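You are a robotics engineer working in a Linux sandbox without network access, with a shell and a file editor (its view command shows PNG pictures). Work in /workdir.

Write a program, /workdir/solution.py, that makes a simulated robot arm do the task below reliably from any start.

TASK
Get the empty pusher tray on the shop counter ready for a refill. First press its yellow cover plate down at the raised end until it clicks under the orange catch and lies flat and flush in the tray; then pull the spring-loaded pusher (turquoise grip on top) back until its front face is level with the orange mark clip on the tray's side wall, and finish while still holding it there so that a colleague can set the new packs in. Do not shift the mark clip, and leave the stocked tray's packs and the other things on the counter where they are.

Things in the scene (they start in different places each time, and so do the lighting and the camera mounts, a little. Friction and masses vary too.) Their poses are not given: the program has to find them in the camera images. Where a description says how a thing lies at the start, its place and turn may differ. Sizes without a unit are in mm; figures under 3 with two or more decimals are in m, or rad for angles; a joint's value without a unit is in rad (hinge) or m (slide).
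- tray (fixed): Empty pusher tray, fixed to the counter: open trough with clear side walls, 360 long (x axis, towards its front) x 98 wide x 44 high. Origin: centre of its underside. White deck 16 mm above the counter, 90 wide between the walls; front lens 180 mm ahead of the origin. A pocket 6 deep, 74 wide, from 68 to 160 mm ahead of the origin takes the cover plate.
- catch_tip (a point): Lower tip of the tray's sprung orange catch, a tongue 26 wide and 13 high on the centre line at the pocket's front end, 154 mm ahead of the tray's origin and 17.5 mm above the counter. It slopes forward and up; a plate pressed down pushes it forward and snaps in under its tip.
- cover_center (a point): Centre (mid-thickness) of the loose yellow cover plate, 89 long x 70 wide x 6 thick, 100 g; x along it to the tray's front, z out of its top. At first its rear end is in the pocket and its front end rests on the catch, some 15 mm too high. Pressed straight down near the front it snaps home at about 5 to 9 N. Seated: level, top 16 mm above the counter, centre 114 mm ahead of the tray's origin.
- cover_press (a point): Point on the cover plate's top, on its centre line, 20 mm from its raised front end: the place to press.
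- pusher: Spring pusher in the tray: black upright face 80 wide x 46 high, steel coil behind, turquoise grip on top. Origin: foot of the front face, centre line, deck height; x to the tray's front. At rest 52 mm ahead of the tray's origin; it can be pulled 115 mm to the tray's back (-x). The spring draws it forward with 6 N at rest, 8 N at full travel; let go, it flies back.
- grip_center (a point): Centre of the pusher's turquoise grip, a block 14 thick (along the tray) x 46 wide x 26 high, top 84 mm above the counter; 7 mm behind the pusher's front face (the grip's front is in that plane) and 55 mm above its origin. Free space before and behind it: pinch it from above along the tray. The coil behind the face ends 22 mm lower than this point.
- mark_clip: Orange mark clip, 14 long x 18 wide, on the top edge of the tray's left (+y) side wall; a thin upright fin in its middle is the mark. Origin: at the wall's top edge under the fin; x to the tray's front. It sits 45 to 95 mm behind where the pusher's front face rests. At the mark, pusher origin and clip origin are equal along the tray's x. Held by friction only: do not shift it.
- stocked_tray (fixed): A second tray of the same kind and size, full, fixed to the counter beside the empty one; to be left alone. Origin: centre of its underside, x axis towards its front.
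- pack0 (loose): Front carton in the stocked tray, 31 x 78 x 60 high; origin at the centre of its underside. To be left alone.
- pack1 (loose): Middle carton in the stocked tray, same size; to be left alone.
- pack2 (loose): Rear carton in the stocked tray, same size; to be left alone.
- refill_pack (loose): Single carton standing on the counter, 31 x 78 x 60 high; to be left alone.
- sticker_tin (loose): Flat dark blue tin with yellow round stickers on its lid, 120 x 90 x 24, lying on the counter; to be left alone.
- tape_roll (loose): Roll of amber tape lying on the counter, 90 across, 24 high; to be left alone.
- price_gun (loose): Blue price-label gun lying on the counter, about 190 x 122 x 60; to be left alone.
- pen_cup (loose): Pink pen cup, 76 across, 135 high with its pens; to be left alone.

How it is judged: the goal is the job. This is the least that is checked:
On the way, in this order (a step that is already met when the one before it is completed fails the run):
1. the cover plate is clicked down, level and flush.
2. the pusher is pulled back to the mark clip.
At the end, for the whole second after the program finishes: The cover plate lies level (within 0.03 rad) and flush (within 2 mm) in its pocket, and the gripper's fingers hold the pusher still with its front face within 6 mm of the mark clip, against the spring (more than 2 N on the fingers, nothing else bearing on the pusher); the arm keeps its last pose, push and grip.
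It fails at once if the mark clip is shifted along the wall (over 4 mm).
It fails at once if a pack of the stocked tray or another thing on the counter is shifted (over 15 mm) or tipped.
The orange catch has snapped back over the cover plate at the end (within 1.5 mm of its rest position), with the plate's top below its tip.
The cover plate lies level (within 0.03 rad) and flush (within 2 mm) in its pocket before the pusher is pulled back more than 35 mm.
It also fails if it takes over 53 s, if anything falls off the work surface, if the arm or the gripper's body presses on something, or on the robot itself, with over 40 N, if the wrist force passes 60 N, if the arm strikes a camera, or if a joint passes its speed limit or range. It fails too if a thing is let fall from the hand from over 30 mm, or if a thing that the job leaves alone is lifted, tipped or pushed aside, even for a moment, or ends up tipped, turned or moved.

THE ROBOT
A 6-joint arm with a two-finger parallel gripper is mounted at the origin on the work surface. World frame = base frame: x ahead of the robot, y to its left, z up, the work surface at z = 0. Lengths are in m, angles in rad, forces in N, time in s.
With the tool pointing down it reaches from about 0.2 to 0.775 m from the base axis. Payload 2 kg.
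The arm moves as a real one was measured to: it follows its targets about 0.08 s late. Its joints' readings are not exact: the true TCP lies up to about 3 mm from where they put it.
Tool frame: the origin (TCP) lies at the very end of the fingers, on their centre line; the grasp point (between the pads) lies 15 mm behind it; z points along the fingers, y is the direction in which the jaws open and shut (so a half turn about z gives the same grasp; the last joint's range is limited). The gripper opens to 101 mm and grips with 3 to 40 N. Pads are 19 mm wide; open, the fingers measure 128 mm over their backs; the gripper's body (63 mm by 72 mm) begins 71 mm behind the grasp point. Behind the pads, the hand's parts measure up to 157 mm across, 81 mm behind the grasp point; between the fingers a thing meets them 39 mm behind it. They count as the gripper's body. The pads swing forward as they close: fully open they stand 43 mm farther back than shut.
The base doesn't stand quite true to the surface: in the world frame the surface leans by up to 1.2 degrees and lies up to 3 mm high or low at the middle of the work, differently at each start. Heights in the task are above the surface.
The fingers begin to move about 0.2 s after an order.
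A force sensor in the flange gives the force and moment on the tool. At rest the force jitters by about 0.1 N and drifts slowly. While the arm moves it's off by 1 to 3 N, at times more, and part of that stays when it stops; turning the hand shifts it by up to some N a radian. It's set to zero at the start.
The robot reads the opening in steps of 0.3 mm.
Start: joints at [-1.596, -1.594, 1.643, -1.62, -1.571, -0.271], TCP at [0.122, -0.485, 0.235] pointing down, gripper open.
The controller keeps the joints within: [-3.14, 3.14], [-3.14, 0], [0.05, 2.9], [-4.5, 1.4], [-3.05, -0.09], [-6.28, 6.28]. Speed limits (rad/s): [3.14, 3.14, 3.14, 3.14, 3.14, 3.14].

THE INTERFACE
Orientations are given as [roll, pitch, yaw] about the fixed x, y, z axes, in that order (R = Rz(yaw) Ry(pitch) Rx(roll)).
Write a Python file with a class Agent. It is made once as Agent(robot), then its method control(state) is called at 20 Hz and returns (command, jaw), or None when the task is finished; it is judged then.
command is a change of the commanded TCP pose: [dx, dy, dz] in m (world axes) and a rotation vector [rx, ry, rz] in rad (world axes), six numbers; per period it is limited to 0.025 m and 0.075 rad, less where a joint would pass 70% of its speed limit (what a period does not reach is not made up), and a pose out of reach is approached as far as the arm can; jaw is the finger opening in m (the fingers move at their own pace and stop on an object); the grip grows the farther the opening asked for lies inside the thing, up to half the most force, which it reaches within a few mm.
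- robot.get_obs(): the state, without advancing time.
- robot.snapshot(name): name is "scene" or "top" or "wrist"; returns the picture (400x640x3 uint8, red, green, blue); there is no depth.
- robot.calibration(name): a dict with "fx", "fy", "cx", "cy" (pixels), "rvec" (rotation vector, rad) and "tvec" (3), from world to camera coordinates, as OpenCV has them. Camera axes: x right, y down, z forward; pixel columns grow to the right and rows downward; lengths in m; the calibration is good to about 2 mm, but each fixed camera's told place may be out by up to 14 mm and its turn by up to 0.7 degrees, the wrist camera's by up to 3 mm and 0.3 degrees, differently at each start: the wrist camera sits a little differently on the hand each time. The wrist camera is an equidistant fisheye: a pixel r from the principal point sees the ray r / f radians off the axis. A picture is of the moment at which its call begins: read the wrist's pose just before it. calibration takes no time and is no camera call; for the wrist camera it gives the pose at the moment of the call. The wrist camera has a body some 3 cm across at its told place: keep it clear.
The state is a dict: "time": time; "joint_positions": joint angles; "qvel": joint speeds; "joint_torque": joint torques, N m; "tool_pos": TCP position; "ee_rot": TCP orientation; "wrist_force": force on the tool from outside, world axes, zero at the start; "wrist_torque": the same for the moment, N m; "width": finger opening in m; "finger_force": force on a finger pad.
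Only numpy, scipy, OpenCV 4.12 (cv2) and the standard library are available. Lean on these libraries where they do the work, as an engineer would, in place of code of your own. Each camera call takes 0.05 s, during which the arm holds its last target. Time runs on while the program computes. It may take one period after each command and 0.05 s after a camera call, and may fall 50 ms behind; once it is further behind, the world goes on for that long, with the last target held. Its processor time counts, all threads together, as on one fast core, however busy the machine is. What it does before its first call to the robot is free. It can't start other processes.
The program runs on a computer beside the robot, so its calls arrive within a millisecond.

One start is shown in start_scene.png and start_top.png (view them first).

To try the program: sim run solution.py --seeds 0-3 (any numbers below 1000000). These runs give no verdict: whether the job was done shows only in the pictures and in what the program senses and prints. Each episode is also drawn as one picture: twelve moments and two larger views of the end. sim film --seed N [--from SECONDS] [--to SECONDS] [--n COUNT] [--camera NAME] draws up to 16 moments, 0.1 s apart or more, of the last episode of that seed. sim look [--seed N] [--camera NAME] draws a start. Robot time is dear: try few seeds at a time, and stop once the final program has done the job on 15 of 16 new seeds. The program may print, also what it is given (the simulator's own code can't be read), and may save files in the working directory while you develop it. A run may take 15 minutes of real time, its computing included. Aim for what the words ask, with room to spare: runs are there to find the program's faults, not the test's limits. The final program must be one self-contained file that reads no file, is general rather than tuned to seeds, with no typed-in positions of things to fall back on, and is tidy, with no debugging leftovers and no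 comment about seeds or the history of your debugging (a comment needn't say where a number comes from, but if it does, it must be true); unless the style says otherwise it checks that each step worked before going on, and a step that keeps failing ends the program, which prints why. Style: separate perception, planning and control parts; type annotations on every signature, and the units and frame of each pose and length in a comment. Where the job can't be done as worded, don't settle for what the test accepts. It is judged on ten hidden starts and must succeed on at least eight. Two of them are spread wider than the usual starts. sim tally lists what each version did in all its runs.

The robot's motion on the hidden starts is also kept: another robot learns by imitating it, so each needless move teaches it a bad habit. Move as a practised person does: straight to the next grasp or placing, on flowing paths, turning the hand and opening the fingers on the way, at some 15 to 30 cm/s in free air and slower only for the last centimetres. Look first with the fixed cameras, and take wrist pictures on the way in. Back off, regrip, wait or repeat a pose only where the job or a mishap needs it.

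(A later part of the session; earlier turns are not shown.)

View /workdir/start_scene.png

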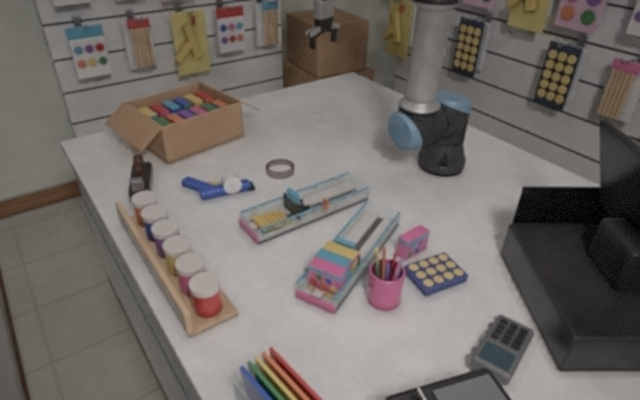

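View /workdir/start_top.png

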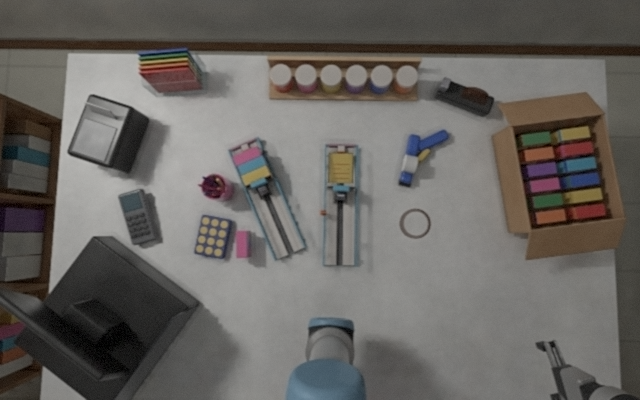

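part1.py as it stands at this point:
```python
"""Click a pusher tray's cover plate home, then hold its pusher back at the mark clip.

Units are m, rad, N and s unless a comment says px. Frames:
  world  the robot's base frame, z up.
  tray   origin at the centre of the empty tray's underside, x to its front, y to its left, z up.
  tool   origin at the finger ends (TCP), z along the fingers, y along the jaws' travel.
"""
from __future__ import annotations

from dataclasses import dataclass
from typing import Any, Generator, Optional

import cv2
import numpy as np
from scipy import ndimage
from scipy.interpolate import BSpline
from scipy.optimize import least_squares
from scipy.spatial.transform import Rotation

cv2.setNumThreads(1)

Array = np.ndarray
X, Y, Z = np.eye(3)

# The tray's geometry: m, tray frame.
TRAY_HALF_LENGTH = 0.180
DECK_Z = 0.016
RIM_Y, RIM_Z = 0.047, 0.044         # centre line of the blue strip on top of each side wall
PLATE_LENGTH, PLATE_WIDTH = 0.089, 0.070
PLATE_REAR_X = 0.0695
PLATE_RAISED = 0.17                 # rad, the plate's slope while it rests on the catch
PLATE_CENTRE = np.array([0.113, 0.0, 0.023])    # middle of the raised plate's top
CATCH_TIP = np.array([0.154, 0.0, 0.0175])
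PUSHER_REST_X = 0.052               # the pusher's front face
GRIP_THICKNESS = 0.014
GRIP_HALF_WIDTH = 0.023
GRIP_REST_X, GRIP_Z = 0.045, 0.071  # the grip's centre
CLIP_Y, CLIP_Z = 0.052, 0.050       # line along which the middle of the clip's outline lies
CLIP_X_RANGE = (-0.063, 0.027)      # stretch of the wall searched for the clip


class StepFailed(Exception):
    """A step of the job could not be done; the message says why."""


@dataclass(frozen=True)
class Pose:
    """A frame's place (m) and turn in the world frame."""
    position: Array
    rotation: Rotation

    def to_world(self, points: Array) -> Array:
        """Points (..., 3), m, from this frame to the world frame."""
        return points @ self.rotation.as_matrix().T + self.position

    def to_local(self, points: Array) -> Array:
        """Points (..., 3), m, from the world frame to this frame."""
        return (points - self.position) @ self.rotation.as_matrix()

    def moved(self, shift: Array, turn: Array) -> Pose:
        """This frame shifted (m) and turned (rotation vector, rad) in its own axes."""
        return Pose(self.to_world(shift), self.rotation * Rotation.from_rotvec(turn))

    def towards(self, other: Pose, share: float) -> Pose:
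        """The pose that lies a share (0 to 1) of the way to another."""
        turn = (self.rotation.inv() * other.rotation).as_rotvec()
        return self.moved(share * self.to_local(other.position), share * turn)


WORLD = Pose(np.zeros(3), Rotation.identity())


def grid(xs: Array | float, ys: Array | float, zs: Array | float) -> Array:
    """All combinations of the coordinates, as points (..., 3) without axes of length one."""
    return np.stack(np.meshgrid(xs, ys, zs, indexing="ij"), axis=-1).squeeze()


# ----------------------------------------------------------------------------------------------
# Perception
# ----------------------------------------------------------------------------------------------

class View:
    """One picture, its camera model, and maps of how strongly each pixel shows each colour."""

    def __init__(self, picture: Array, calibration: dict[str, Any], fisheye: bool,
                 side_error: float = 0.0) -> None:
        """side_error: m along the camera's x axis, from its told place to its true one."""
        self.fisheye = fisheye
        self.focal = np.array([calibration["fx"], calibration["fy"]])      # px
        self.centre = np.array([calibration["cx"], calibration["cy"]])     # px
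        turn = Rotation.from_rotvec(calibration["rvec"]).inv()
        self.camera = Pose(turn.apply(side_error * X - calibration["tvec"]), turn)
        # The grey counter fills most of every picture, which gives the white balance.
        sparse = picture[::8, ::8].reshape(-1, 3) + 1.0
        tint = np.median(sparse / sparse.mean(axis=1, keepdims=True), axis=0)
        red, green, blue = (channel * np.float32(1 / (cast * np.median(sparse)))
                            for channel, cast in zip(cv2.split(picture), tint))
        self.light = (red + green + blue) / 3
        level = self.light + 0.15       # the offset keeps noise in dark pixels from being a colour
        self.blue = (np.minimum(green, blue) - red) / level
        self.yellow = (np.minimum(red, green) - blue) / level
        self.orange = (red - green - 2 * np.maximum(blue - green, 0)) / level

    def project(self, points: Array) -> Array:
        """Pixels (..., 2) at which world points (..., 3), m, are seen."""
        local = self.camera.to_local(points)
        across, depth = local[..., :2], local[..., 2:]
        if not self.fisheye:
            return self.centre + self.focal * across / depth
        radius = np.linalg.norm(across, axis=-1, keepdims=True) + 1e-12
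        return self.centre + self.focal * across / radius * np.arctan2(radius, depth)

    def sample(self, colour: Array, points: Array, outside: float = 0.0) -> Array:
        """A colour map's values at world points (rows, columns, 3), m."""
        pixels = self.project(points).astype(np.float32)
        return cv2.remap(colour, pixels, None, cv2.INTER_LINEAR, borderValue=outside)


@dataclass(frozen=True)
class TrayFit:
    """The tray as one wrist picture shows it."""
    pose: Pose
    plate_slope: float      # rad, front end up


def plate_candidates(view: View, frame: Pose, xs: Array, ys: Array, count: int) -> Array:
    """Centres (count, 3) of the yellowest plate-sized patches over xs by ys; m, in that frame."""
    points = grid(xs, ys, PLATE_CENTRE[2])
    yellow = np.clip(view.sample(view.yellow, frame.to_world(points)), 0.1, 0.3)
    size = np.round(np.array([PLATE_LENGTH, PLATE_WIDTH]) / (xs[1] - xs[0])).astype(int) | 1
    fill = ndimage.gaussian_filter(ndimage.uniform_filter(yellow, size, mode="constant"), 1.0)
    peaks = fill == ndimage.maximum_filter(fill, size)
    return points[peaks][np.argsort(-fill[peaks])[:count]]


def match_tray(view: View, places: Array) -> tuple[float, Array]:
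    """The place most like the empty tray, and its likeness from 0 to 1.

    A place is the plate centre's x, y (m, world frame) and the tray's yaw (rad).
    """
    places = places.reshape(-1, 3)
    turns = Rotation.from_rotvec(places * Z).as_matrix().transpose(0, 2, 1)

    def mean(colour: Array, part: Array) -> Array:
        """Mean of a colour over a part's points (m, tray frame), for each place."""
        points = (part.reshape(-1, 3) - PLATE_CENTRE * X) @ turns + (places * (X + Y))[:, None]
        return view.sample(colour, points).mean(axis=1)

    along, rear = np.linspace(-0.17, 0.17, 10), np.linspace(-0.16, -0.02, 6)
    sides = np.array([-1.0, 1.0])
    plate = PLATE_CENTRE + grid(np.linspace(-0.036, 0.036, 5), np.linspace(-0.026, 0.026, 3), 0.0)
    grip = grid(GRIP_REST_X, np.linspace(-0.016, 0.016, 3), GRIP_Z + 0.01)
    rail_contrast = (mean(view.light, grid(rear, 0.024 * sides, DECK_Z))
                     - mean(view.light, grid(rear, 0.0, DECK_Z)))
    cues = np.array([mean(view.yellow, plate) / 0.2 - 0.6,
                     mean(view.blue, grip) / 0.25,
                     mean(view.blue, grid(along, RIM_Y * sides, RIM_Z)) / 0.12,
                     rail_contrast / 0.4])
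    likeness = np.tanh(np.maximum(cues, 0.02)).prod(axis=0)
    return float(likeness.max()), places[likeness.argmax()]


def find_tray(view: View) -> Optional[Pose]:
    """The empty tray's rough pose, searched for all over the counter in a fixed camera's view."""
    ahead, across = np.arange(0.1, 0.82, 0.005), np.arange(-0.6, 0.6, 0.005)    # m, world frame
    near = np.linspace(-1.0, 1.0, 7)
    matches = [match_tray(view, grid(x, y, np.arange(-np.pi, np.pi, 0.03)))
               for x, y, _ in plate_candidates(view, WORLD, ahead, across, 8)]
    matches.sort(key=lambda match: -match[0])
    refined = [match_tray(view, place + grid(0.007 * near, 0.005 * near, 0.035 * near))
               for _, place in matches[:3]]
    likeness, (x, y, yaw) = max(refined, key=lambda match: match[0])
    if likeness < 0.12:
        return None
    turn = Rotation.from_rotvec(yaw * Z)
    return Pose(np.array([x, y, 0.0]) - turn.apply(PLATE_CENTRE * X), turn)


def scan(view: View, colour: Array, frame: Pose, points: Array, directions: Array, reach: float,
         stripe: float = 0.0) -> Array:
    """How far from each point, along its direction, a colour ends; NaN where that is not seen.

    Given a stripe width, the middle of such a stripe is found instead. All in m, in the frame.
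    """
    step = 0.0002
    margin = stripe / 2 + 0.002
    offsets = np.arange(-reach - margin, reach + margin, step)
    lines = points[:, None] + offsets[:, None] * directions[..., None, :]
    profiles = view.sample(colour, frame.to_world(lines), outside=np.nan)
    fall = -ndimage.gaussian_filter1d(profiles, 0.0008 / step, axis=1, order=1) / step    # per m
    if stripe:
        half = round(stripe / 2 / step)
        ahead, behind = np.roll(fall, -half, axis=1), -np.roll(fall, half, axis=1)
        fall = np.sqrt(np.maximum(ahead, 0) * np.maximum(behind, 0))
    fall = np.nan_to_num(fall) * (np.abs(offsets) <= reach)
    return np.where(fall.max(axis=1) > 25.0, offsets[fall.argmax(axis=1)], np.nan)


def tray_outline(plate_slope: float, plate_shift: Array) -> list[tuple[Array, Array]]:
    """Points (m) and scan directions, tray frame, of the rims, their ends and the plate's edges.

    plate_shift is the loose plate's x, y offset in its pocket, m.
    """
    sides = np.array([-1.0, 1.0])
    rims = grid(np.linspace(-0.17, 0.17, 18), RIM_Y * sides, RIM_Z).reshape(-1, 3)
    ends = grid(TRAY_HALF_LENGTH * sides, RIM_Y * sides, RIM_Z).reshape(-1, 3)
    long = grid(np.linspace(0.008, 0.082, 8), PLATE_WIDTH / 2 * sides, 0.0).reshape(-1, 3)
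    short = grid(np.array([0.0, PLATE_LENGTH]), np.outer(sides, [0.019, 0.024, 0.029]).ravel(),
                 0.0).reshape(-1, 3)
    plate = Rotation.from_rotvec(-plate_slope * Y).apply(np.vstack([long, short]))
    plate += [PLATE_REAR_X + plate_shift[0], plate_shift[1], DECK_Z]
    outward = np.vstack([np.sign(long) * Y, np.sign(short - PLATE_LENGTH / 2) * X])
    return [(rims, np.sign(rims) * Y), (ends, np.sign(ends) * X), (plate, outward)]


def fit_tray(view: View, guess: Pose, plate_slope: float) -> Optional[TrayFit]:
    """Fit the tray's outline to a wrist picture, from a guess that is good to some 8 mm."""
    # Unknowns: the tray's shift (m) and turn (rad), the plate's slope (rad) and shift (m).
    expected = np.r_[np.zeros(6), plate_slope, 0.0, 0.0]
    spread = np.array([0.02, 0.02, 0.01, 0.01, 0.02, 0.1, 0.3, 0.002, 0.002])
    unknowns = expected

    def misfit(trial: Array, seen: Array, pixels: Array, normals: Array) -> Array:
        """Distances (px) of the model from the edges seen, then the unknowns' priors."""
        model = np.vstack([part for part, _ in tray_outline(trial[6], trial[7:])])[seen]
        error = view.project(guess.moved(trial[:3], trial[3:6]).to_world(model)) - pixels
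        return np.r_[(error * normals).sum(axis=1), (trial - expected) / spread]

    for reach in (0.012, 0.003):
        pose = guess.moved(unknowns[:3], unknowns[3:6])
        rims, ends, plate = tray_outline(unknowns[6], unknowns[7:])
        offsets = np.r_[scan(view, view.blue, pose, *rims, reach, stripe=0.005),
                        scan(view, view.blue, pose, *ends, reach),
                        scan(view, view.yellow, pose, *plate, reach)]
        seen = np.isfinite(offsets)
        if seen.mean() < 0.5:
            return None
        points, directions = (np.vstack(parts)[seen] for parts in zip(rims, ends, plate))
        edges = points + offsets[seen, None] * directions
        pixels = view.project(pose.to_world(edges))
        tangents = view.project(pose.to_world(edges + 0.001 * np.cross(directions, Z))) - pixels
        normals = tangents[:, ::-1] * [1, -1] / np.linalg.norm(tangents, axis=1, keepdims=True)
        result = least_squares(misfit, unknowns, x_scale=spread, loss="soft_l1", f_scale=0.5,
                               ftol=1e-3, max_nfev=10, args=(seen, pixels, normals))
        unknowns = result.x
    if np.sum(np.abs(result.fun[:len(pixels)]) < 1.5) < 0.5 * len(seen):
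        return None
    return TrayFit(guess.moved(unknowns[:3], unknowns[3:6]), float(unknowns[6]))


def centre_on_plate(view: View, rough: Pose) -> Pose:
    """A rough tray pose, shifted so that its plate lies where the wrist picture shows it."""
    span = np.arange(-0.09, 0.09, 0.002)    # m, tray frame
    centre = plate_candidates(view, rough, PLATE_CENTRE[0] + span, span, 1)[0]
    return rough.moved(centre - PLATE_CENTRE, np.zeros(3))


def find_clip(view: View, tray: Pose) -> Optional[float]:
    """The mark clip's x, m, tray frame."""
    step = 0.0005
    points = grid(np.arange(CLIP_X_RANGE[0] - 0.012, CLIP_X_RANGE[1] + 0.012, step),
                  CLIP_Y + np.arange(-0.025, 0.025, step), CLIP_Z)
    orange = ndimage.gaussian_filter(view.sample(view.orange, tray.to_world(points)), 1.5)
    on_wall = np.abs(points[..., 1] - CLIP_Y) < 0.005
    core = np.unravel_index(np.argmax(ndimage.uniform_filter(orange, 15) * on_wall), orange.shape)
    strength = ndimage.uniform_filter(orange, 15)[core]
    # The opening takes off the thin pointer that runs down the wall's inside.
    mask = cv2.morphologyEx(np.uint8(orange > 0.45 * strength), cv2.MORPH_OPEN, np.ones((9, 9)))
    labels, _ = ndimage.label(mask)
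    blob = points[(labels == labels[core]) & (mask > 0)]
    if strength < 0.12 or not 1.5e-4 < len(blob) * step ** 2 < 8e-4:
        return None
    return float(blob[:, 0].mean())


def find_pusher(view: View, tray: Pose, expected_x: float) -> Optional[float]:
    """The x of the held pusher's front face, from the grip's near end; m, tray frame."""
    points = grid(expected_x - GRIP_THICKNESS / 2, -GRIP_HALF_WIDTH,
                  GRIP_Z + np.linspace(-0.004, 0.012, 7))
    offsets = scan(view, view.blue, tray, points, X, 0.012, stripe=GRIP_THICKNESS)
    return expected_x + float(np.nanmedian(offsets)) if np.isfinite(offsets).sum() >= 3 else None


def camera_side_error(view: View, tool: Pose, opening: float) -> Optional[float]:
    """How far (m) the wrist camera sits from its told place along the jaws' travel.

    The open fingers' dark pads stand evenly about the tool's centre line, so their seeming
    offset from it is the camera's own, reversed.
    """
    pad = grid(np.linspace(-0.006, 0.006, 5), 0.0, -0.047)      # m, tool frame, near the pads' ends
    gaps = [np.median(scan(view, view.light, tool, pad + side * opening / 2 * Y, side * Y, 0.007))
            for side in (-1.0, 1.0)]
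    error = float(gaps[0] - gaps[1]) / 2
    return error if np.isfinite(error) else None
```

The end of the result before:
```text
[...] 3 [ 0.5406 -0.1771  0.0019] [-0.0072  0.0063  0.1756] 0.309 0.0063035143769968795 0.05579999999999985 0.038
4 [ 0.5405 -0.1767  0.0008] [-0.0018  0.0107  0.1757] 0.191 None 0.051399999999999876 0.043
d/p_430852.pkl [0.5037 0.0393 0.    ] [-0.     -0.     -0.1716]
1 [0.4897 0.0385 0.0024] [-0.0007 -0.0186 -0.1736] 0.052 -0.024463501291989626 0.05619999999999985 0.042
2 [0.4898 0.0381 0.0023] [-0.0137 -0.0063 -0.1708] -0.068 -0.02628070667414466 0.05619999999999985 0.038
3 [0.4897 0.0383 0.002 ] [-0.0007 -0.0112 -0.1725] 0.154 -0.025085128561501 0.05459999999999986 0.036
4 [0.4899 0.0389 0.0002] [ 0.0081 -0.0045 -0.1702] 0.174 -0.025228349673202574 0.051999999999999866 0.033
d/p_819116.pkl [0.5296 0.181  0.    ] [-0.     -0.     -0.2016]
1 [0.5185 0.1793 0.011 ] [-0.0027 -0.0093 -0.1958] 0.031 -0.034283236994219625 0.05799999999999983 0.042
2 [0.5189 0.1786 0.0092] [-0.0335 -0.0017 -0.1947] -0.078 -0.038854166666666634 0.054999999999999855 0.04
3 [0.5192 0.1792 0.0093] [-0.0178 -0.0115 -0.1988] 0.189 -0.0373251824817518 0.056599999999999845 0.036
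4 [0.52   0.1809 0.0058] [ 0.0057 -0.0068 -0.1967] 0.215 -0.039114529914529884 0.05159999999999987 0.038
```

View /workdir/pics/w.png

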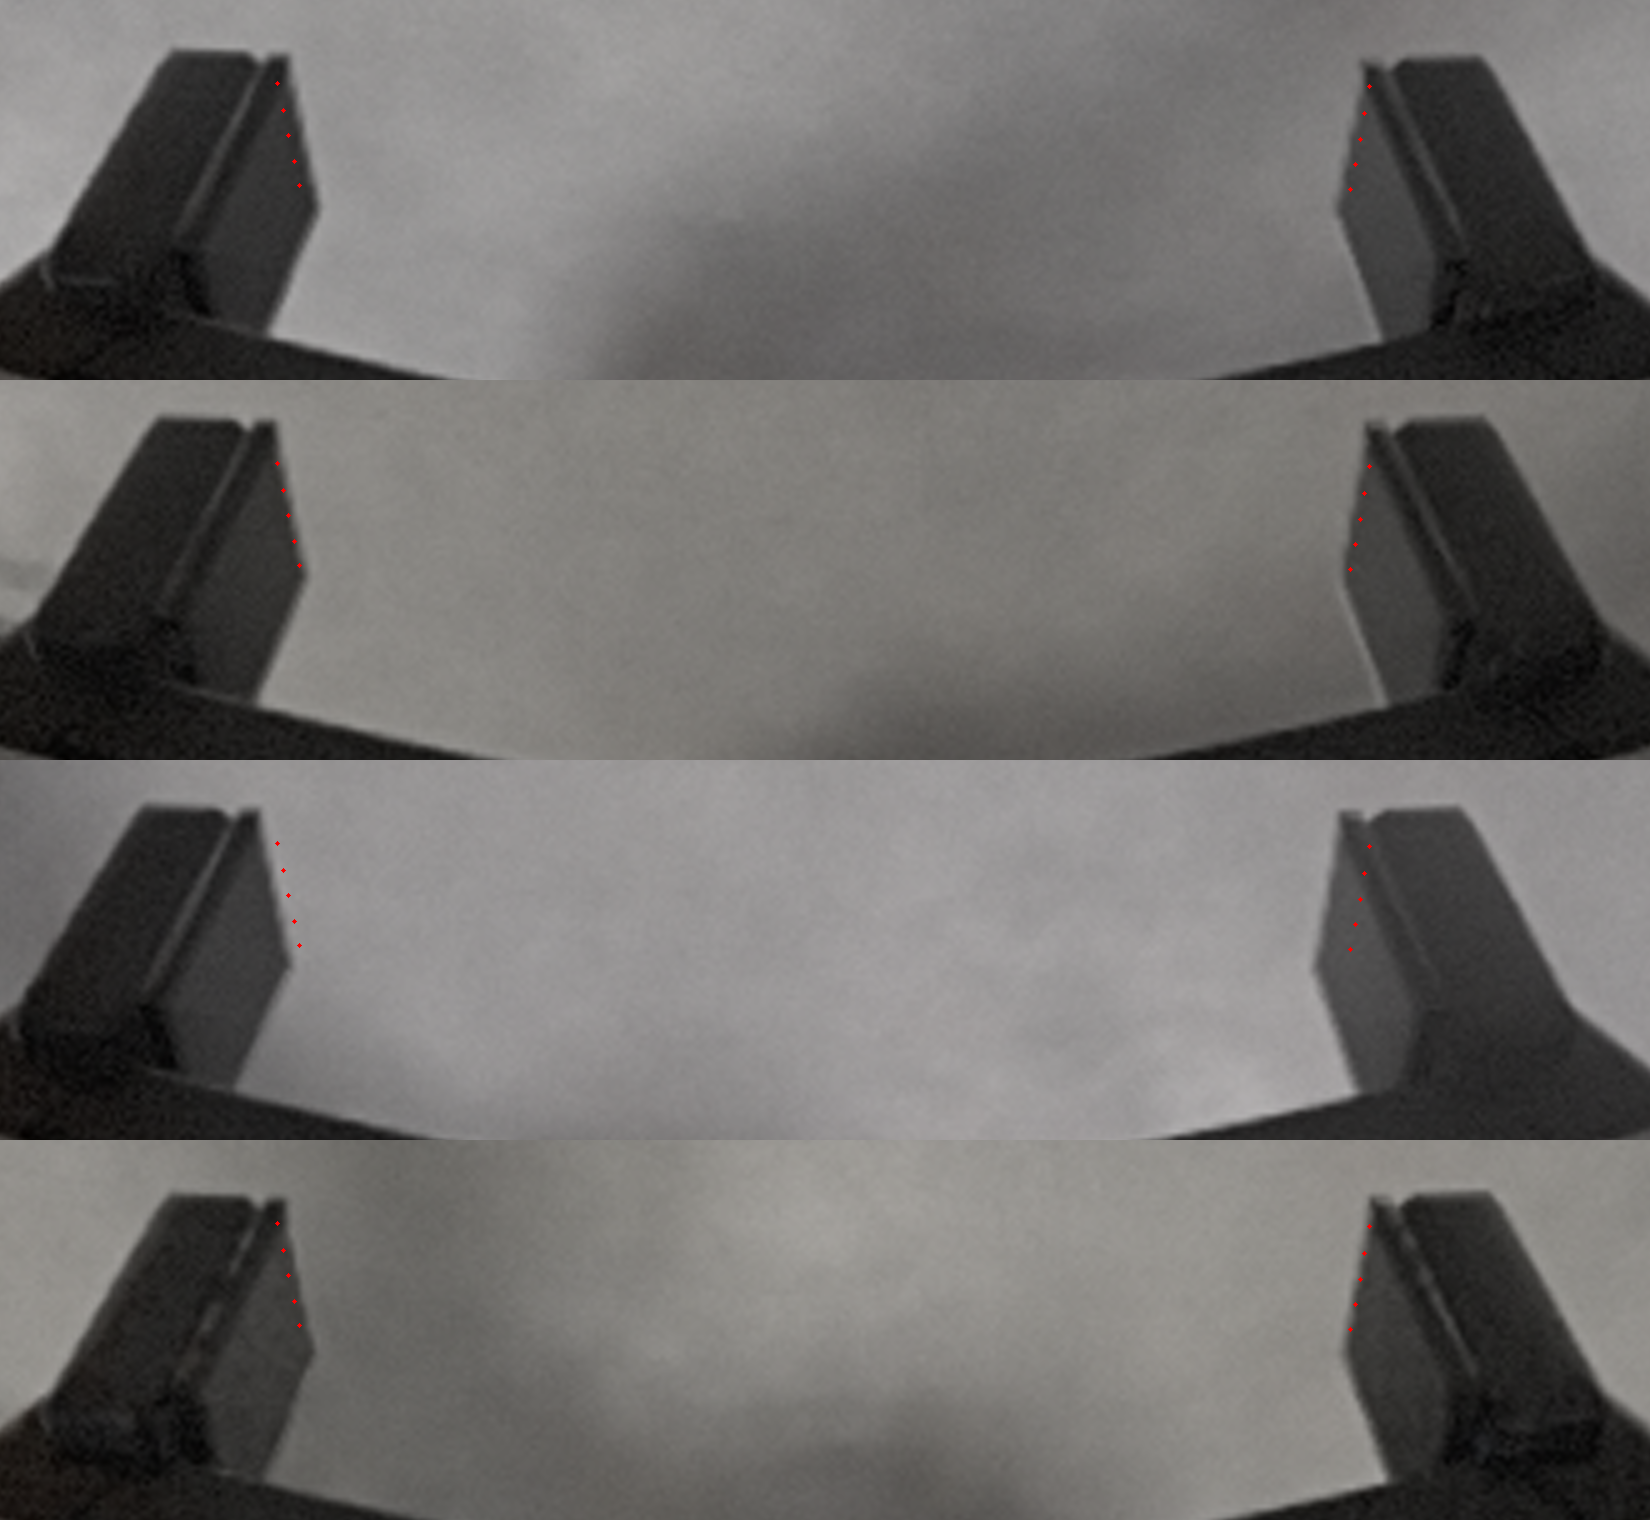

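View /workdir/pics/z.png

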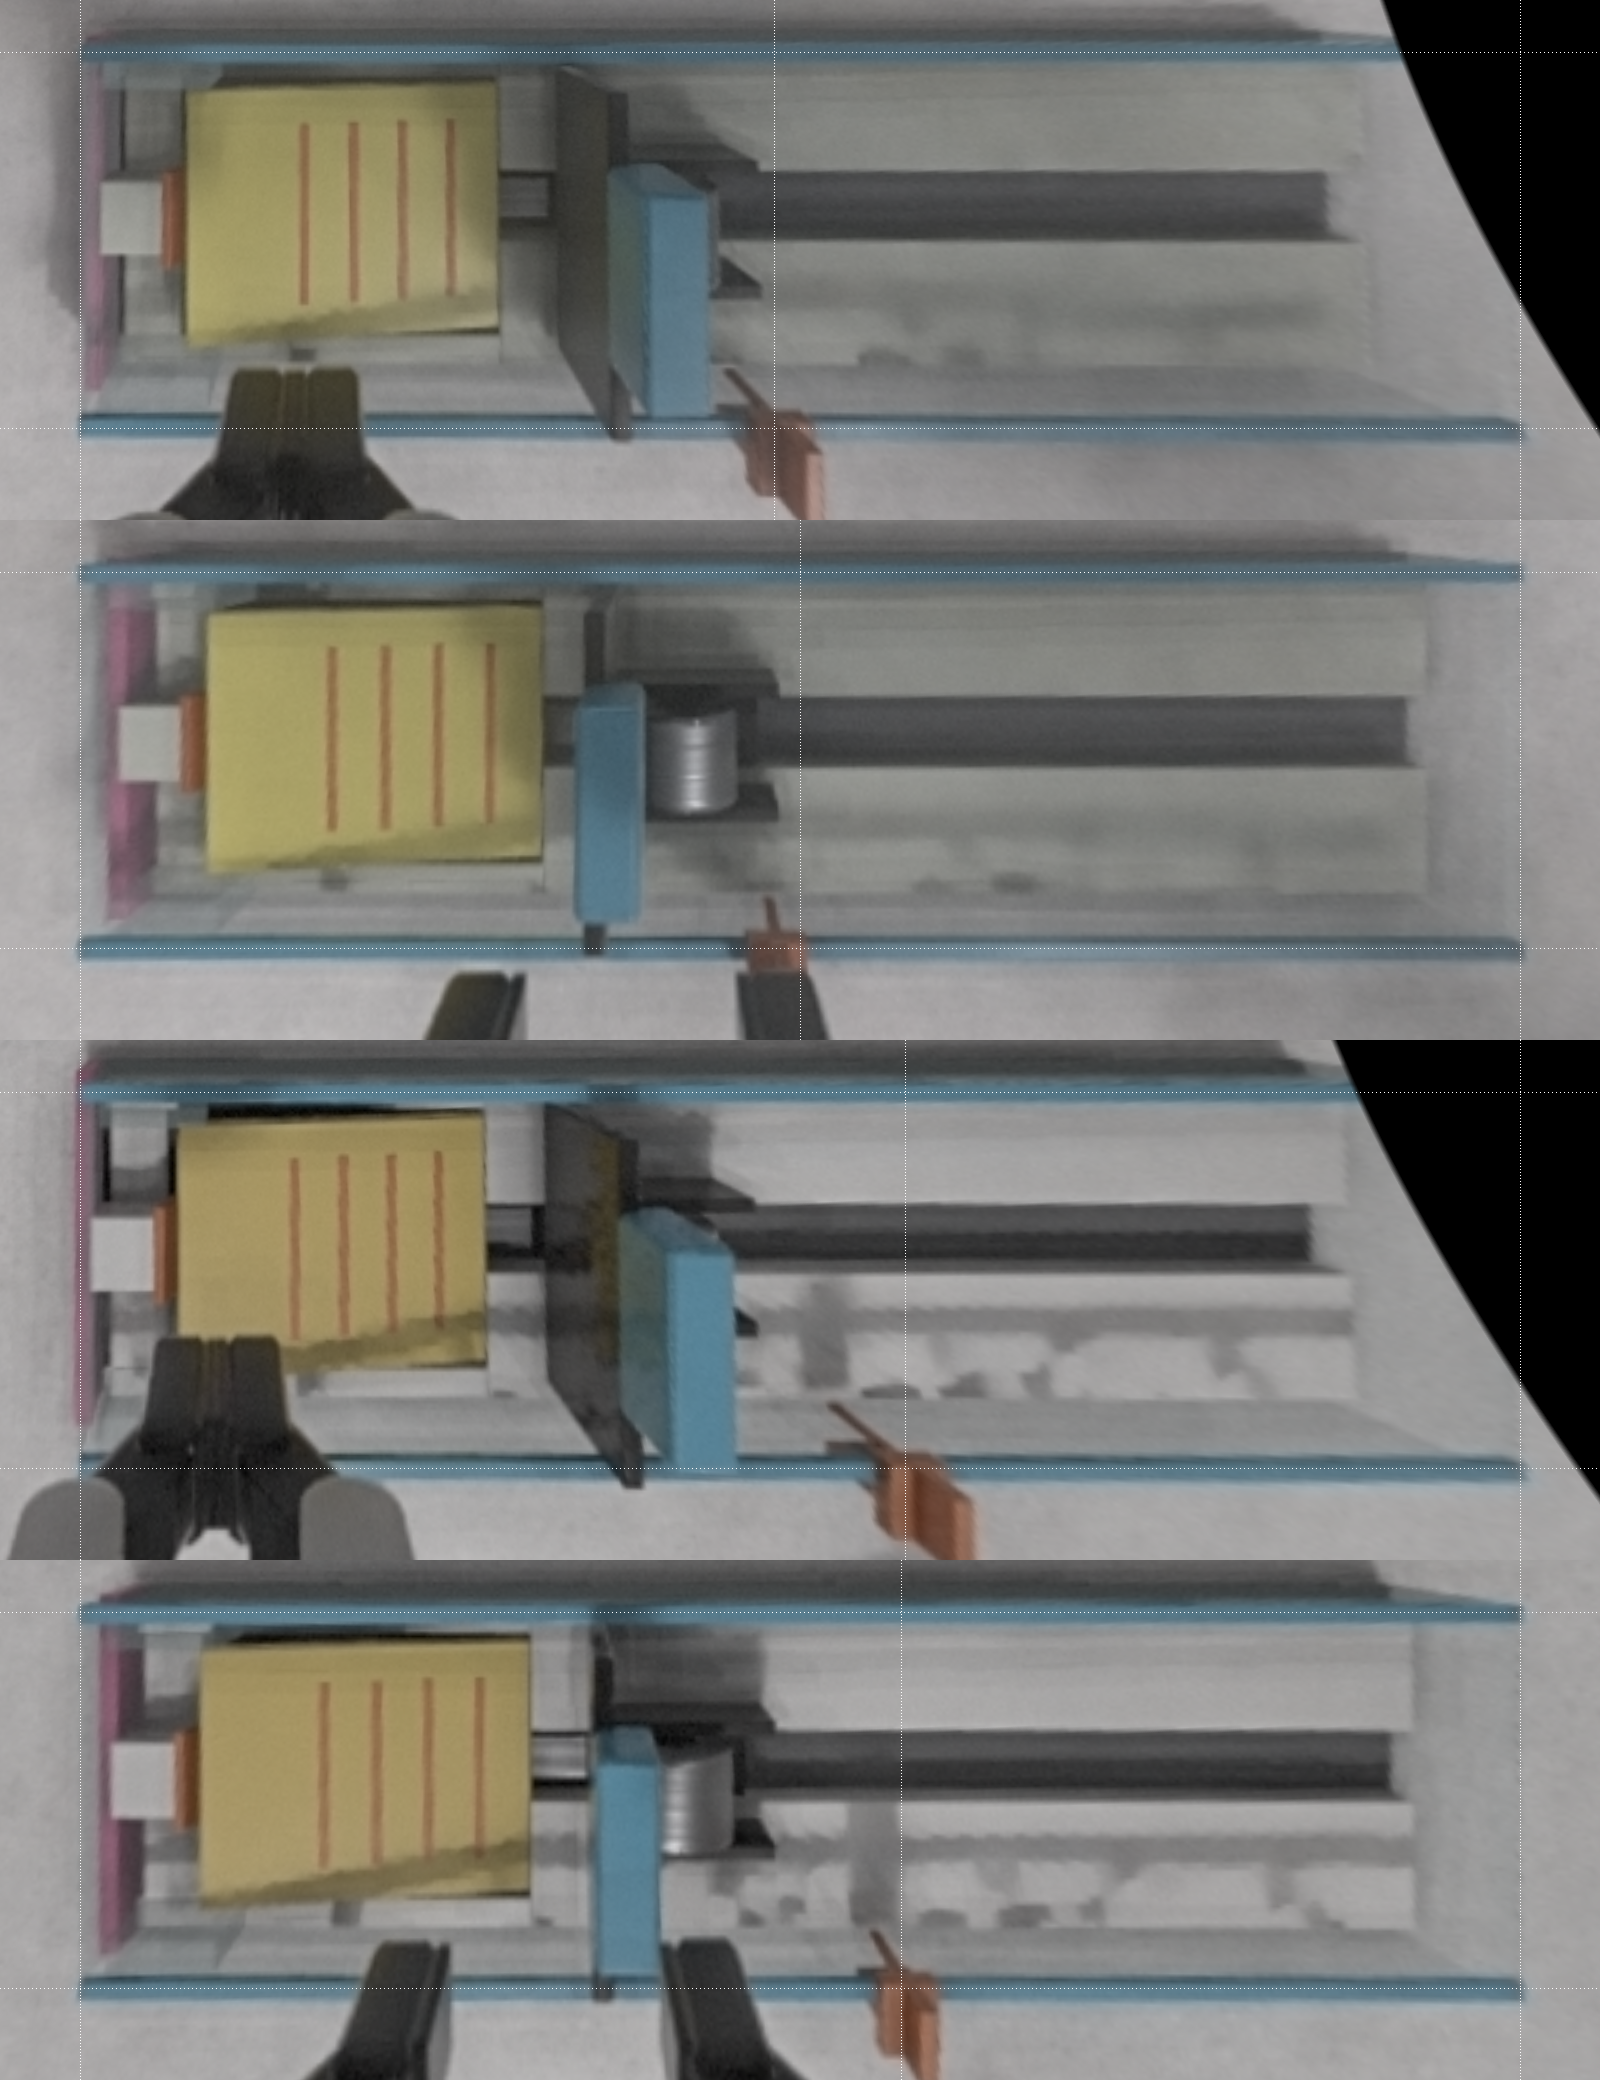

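```bash
cd /workdir; python3 - <<'E'
s=open('part1.py').read()
s=s.replace('''        self.orange = (red - green - 2 * np.maximum(blue - green, 0)) / level
''','''        self.orange = (red - green - 2 * np.maximum(blue - green, 0)) / level
        self.hand = np.zeros(picture.shape[:2], np.uint8)

    def mark_hand(self, tool: Pose, opening: float) -> None:
        """Note the pixels that the hand hides, with its fingers at an opening, m."""
        sides = np.array([-1.0, 1.0])
        tips = grid(0.013 * sides, (opening / 2 + 0.015) * sides, 0.0)      # m, tool frame
        links = grid(0.018 * sides, (opening / 2 + 0.030) * sides, np.array([-0.04, -0.09]))
        corners = self.project(tool.to_world(np.r_[tips.reshape(-1, 3), links.reshape(-1, 3)]))
        cv2.fillConvexPoly(self.hand, cv2.convexHull(corners.astype(np.int32)), 1)
''')
s=s.replace('''        seen = np.isfinite(offsets)
        if seen.mean() < 0.5:
            return None
        points, directions = (np.vstack(parts)[seen] for parts in zip(rims, ends, plate))
        edges = points + offsets[seen, None] * directions
''','''        points, directions = (np.vstack(parts) for parts in zip(rims, ends, plate))
        seen = np.isfinite(offsets) & (view.sample(view.hand, pose.to_world(points)[None])[0] == 0)
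        if seen.mean() < 0.5:
            return None
        directions = directions[seen]
        edges = points[seen] + offsets[seen, None] * directions
''')
open('part1.py','w').write(s)
E
cat > t2.py <<'E'
from part1 import *
import pickle,glob,time
np.set_printoptions(precision=4,suppress=True,linewidth=220)
for f in sorted(glob.glob('d/p_*')):
    top,O,th,out=pickle.load(open(f,'rb'));g=find_tray(View(top[1],top[0],False));print(f)
    for k in (1,2,3,4):
        st=out[k][2];tool=Pose(st['tool_pos'],Rotation.from_euler('xyz',st['ee_rot']))
        t=time.time();v=View(out[k][1],out[k][0],True);v.mark_hand(tool,st['width']);r=fit_tray(v,centre_on_plate(v,g),PLATE_RAISED)
        print(k,r.pose.position,r.pose.rotation.as_rotvec(),round(r.plate_slope,3),find_clip(v,r.pose),round(time.time()-t,3))
        if k in (2,4):
            a,b,c=tray_outline(.17,[0,0])
            o=(scan(v,v.blue,r.pose,*a,.003,.005)*1e3).round(1);print('   near',o[::2]);print('   far ',o[1::2]);print('   ends',(scan(v,v.blue,r.pose,*b,.003)*1e3).round(1))
            o=(scan(v,v.yellow,r.pose,*c,.003)*1e3).round(1);print('   plate',o[:16:2],o[1:16:2],o[16:22],o[22:])
E
python3 t2.py
```

```text
d/p_235072.pkl
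1 [ 0.5405 -0.1776  0.0049] [-0.0039 -0.0078  0.1728] 0.086 0.008659544159544237 0.045
2 [ 0.5402 -0.177   0.0031] [-0.0041 -0.0077  0.1744] 0.26 0.00786668882978731 0.043
   near [ nan  0.1  0.1  0.3  0.3 -0.1 -0.3 -0.1 -0.1  0.1 -0.3  0.1 -0.1 -0.3 -0.1 -0.5  0.1  0.3]
   far  [ 0.7  0.7  0.1  0.1 -0.3 -0.3 -0.5 -0.9 -1.1  nan  nan -1.1 -1.7 -1.9 -1.9  nan -2.5 -2.9]
   ends [ nan  nan  0.2 -0. ]
   plate [1.6 1.6 1.6 2.2 2.2 2.2 1.8 1. ] [ 0.2 -0.2 -1.  -2.  -2.4 -2.8 -2.8 -2.4] [-0.2 -0.4 -0.2  0.2  0.2  0.4] [-0.2 -0.  -0.  -0.  -0.  -0.6]
3 [ 0.5402 -0.1771  0.0028] [-0.003  -0.003   0.1756] 0.295 0.0076366877971474605 0.037
4 [ 0.5404 -0.1767  0.0009] [-0.0015  0.0092  0.1753] 0.188 None 0.044
   near [-0.1  0.1  0.1  0.1 -0.1  0.1  0.1 -0.1  0.1 -0.1  0.1 -0.7 -0.3 -0.1 -0.3 -0.7  0.1 -0.3]
   far  [ 0.1 -0.1  0.1 -0.1  0.1  0.1 -0.1 -0.1 -0.1  nan -0.1  nan -0.1 -0.3 -0.3 -0.3 -0.3 -0.5]
   ends [ 0.2  nan  0.2 -0. ]
   plate [1.6 1.6 1.8 1.8 2.  1.8 2.  1.4] [ 1.4  0.8  0.2 -0.6 -1.2 -1.2 -1.2 -0.4] [1.4 1.6 1.4 1.4 1.4 1.6] [-0.8 -1.  -1.2 -1.  -1.  -1.6]
d/p_430852.pkl
1 [0.4896 0.0388 0.0015] [-0.0013 -0.0126 -0.1715] 0.055 -0.025094990240728653 0.043
2 [0.4897 0.0388 0.0017] [-0.0037 -0.0063 -0.1695] 0.081 -0.026118249005116508 0.041
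   near [ nan  nan -0.1 -0.1  0.1 -0.1  0.1  0.1 -0.1  0.1  0.1 -0.3  0.1 -0.7 -1.3 -1.3 -0.1  0.3]
   far  [ 0.3  0.3  0.3  0.1 -0.1 -0.1 -0.1  nan -0.3 -0.3  nan -0.5 -0.5 -0.7 -1.1  nan  nan  nan]
   ends [ nan -0.6 -0.2  0.8]
   plate [2.2 2.2 2.6 2.8 3.  3.  3.  1. ] [ 1.   0.6 -0.6 -2.  -1.6  nan  nan  nan] [ 0.2 -0.  -0.2  0.2 -0.   0.2] [ 1.   1.2  1.4  0.8 -2.8  nan]
3 [0.4897 0.0385 0.0027] [ 0.0024 -0.0207 -0.1732] 0.128 -0.024261157601115718 0.037
4 [0.49   0.0389 0.0003] [ 0.0084 -0.0049 -0.1701] 0.17 -0.025206628477905033 0.041
   near [-0.1 -0.1 -0.1 -0.1  0.1 -0.1 -0.1  0.3  0.1  0.1  0.3 -0.1 -0.1  0.1 -1.7 -1.7  0.1 -0.1]
   far  [ 0.1  0.1  0.1  0.1  0.1  0.1 -0.1  nan -0.1 -0.1  nan  nan -0.3  nan  nan -0.3 -0.3 -0.5]
   ends [-0.4  0.2 -0.  -0. ]
   plate [1.6 2.  2.4 3.  3.  3.  3.  1.8] [ 1.2  1.   0.4 -1.2 -0.6 -1.6 -1.8 -1.6] [1.2 1.4 1.2 1.2 1.2 1.2] [-0.8 -1.  -2.  -0.8 -2.  -2.2]
d/p_819116.pkl
1 [0.5196 0.1801 0.0079] [-0.004  -0.0239 -0.2006] 0.041 -0.037441544885177425 0.047
2 [0.519  0.1804 0.0079] [-0.0067 -0.0137 -0.1957] 0.011 -0.0384145658263305 0.041
   near [ nan  nan -0.1 -0.3 -0.1 -0.1 -0.1  0.1  0.1  0.1  0.3  0.1 -0.3 -0.9 -0.3 -0.9 -0.1  0.7]
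   far  [ 0.3  0.1  0.1  0.1  0.1 -0.3  nan -0.3 -0.9  nan  nan -1.7 -1.5 -1.7  nan  nan  nan  nan]
   ends [ nan  nan -0.2  1. ]
   plate [2.  2.4 2.6 3.  3.  3.  3.  1.4] [ 0.8 -0.2 -1.2 -1.6 -1.8  nan  nan  nan] [-0.6 -0.6 -0.8  0.2  0.2  0.4] [ 1.6  1.2  1.4 -2.8  nan  nan]
3 [0.52   0.1801 0.0085] [-0.0041 -0.0244 -0.2004] 0.109 -0.03784036363636361 0.047
4 [0.5202 0.1809 0.0056] [ 0.0043 -0.004  -0.1958] 0.226 -0.03948835202760998 0.041
   near [-0.3 -0.1 -0.1  0.1 -0.1  0.1  0.1  0.1  0.1  0.1  0.1 -0.1 -0.9 -1.3  0.1 -0.1  0.1  0.1]
   far  [ nan  0.1  0.1  nan  nan  nan  nan  0.1 -0.1  nan -0.1  nan -0.1  nan  0.1  0.1  0.1 -0.1]
   ends [-0.2  nan -0.   0.2]
   plate [2.2 2.2 2.  2.6 2.8 3.  3.  1.4] [ 1.6  0.8 -0.  -0.4 -0.6 -0.6 -1.  -0.8] [1.8 1.8 1.8 2.  2.  2. ] [-0.8 -1.  -1.  -1.  -0.8 -1.2]
```

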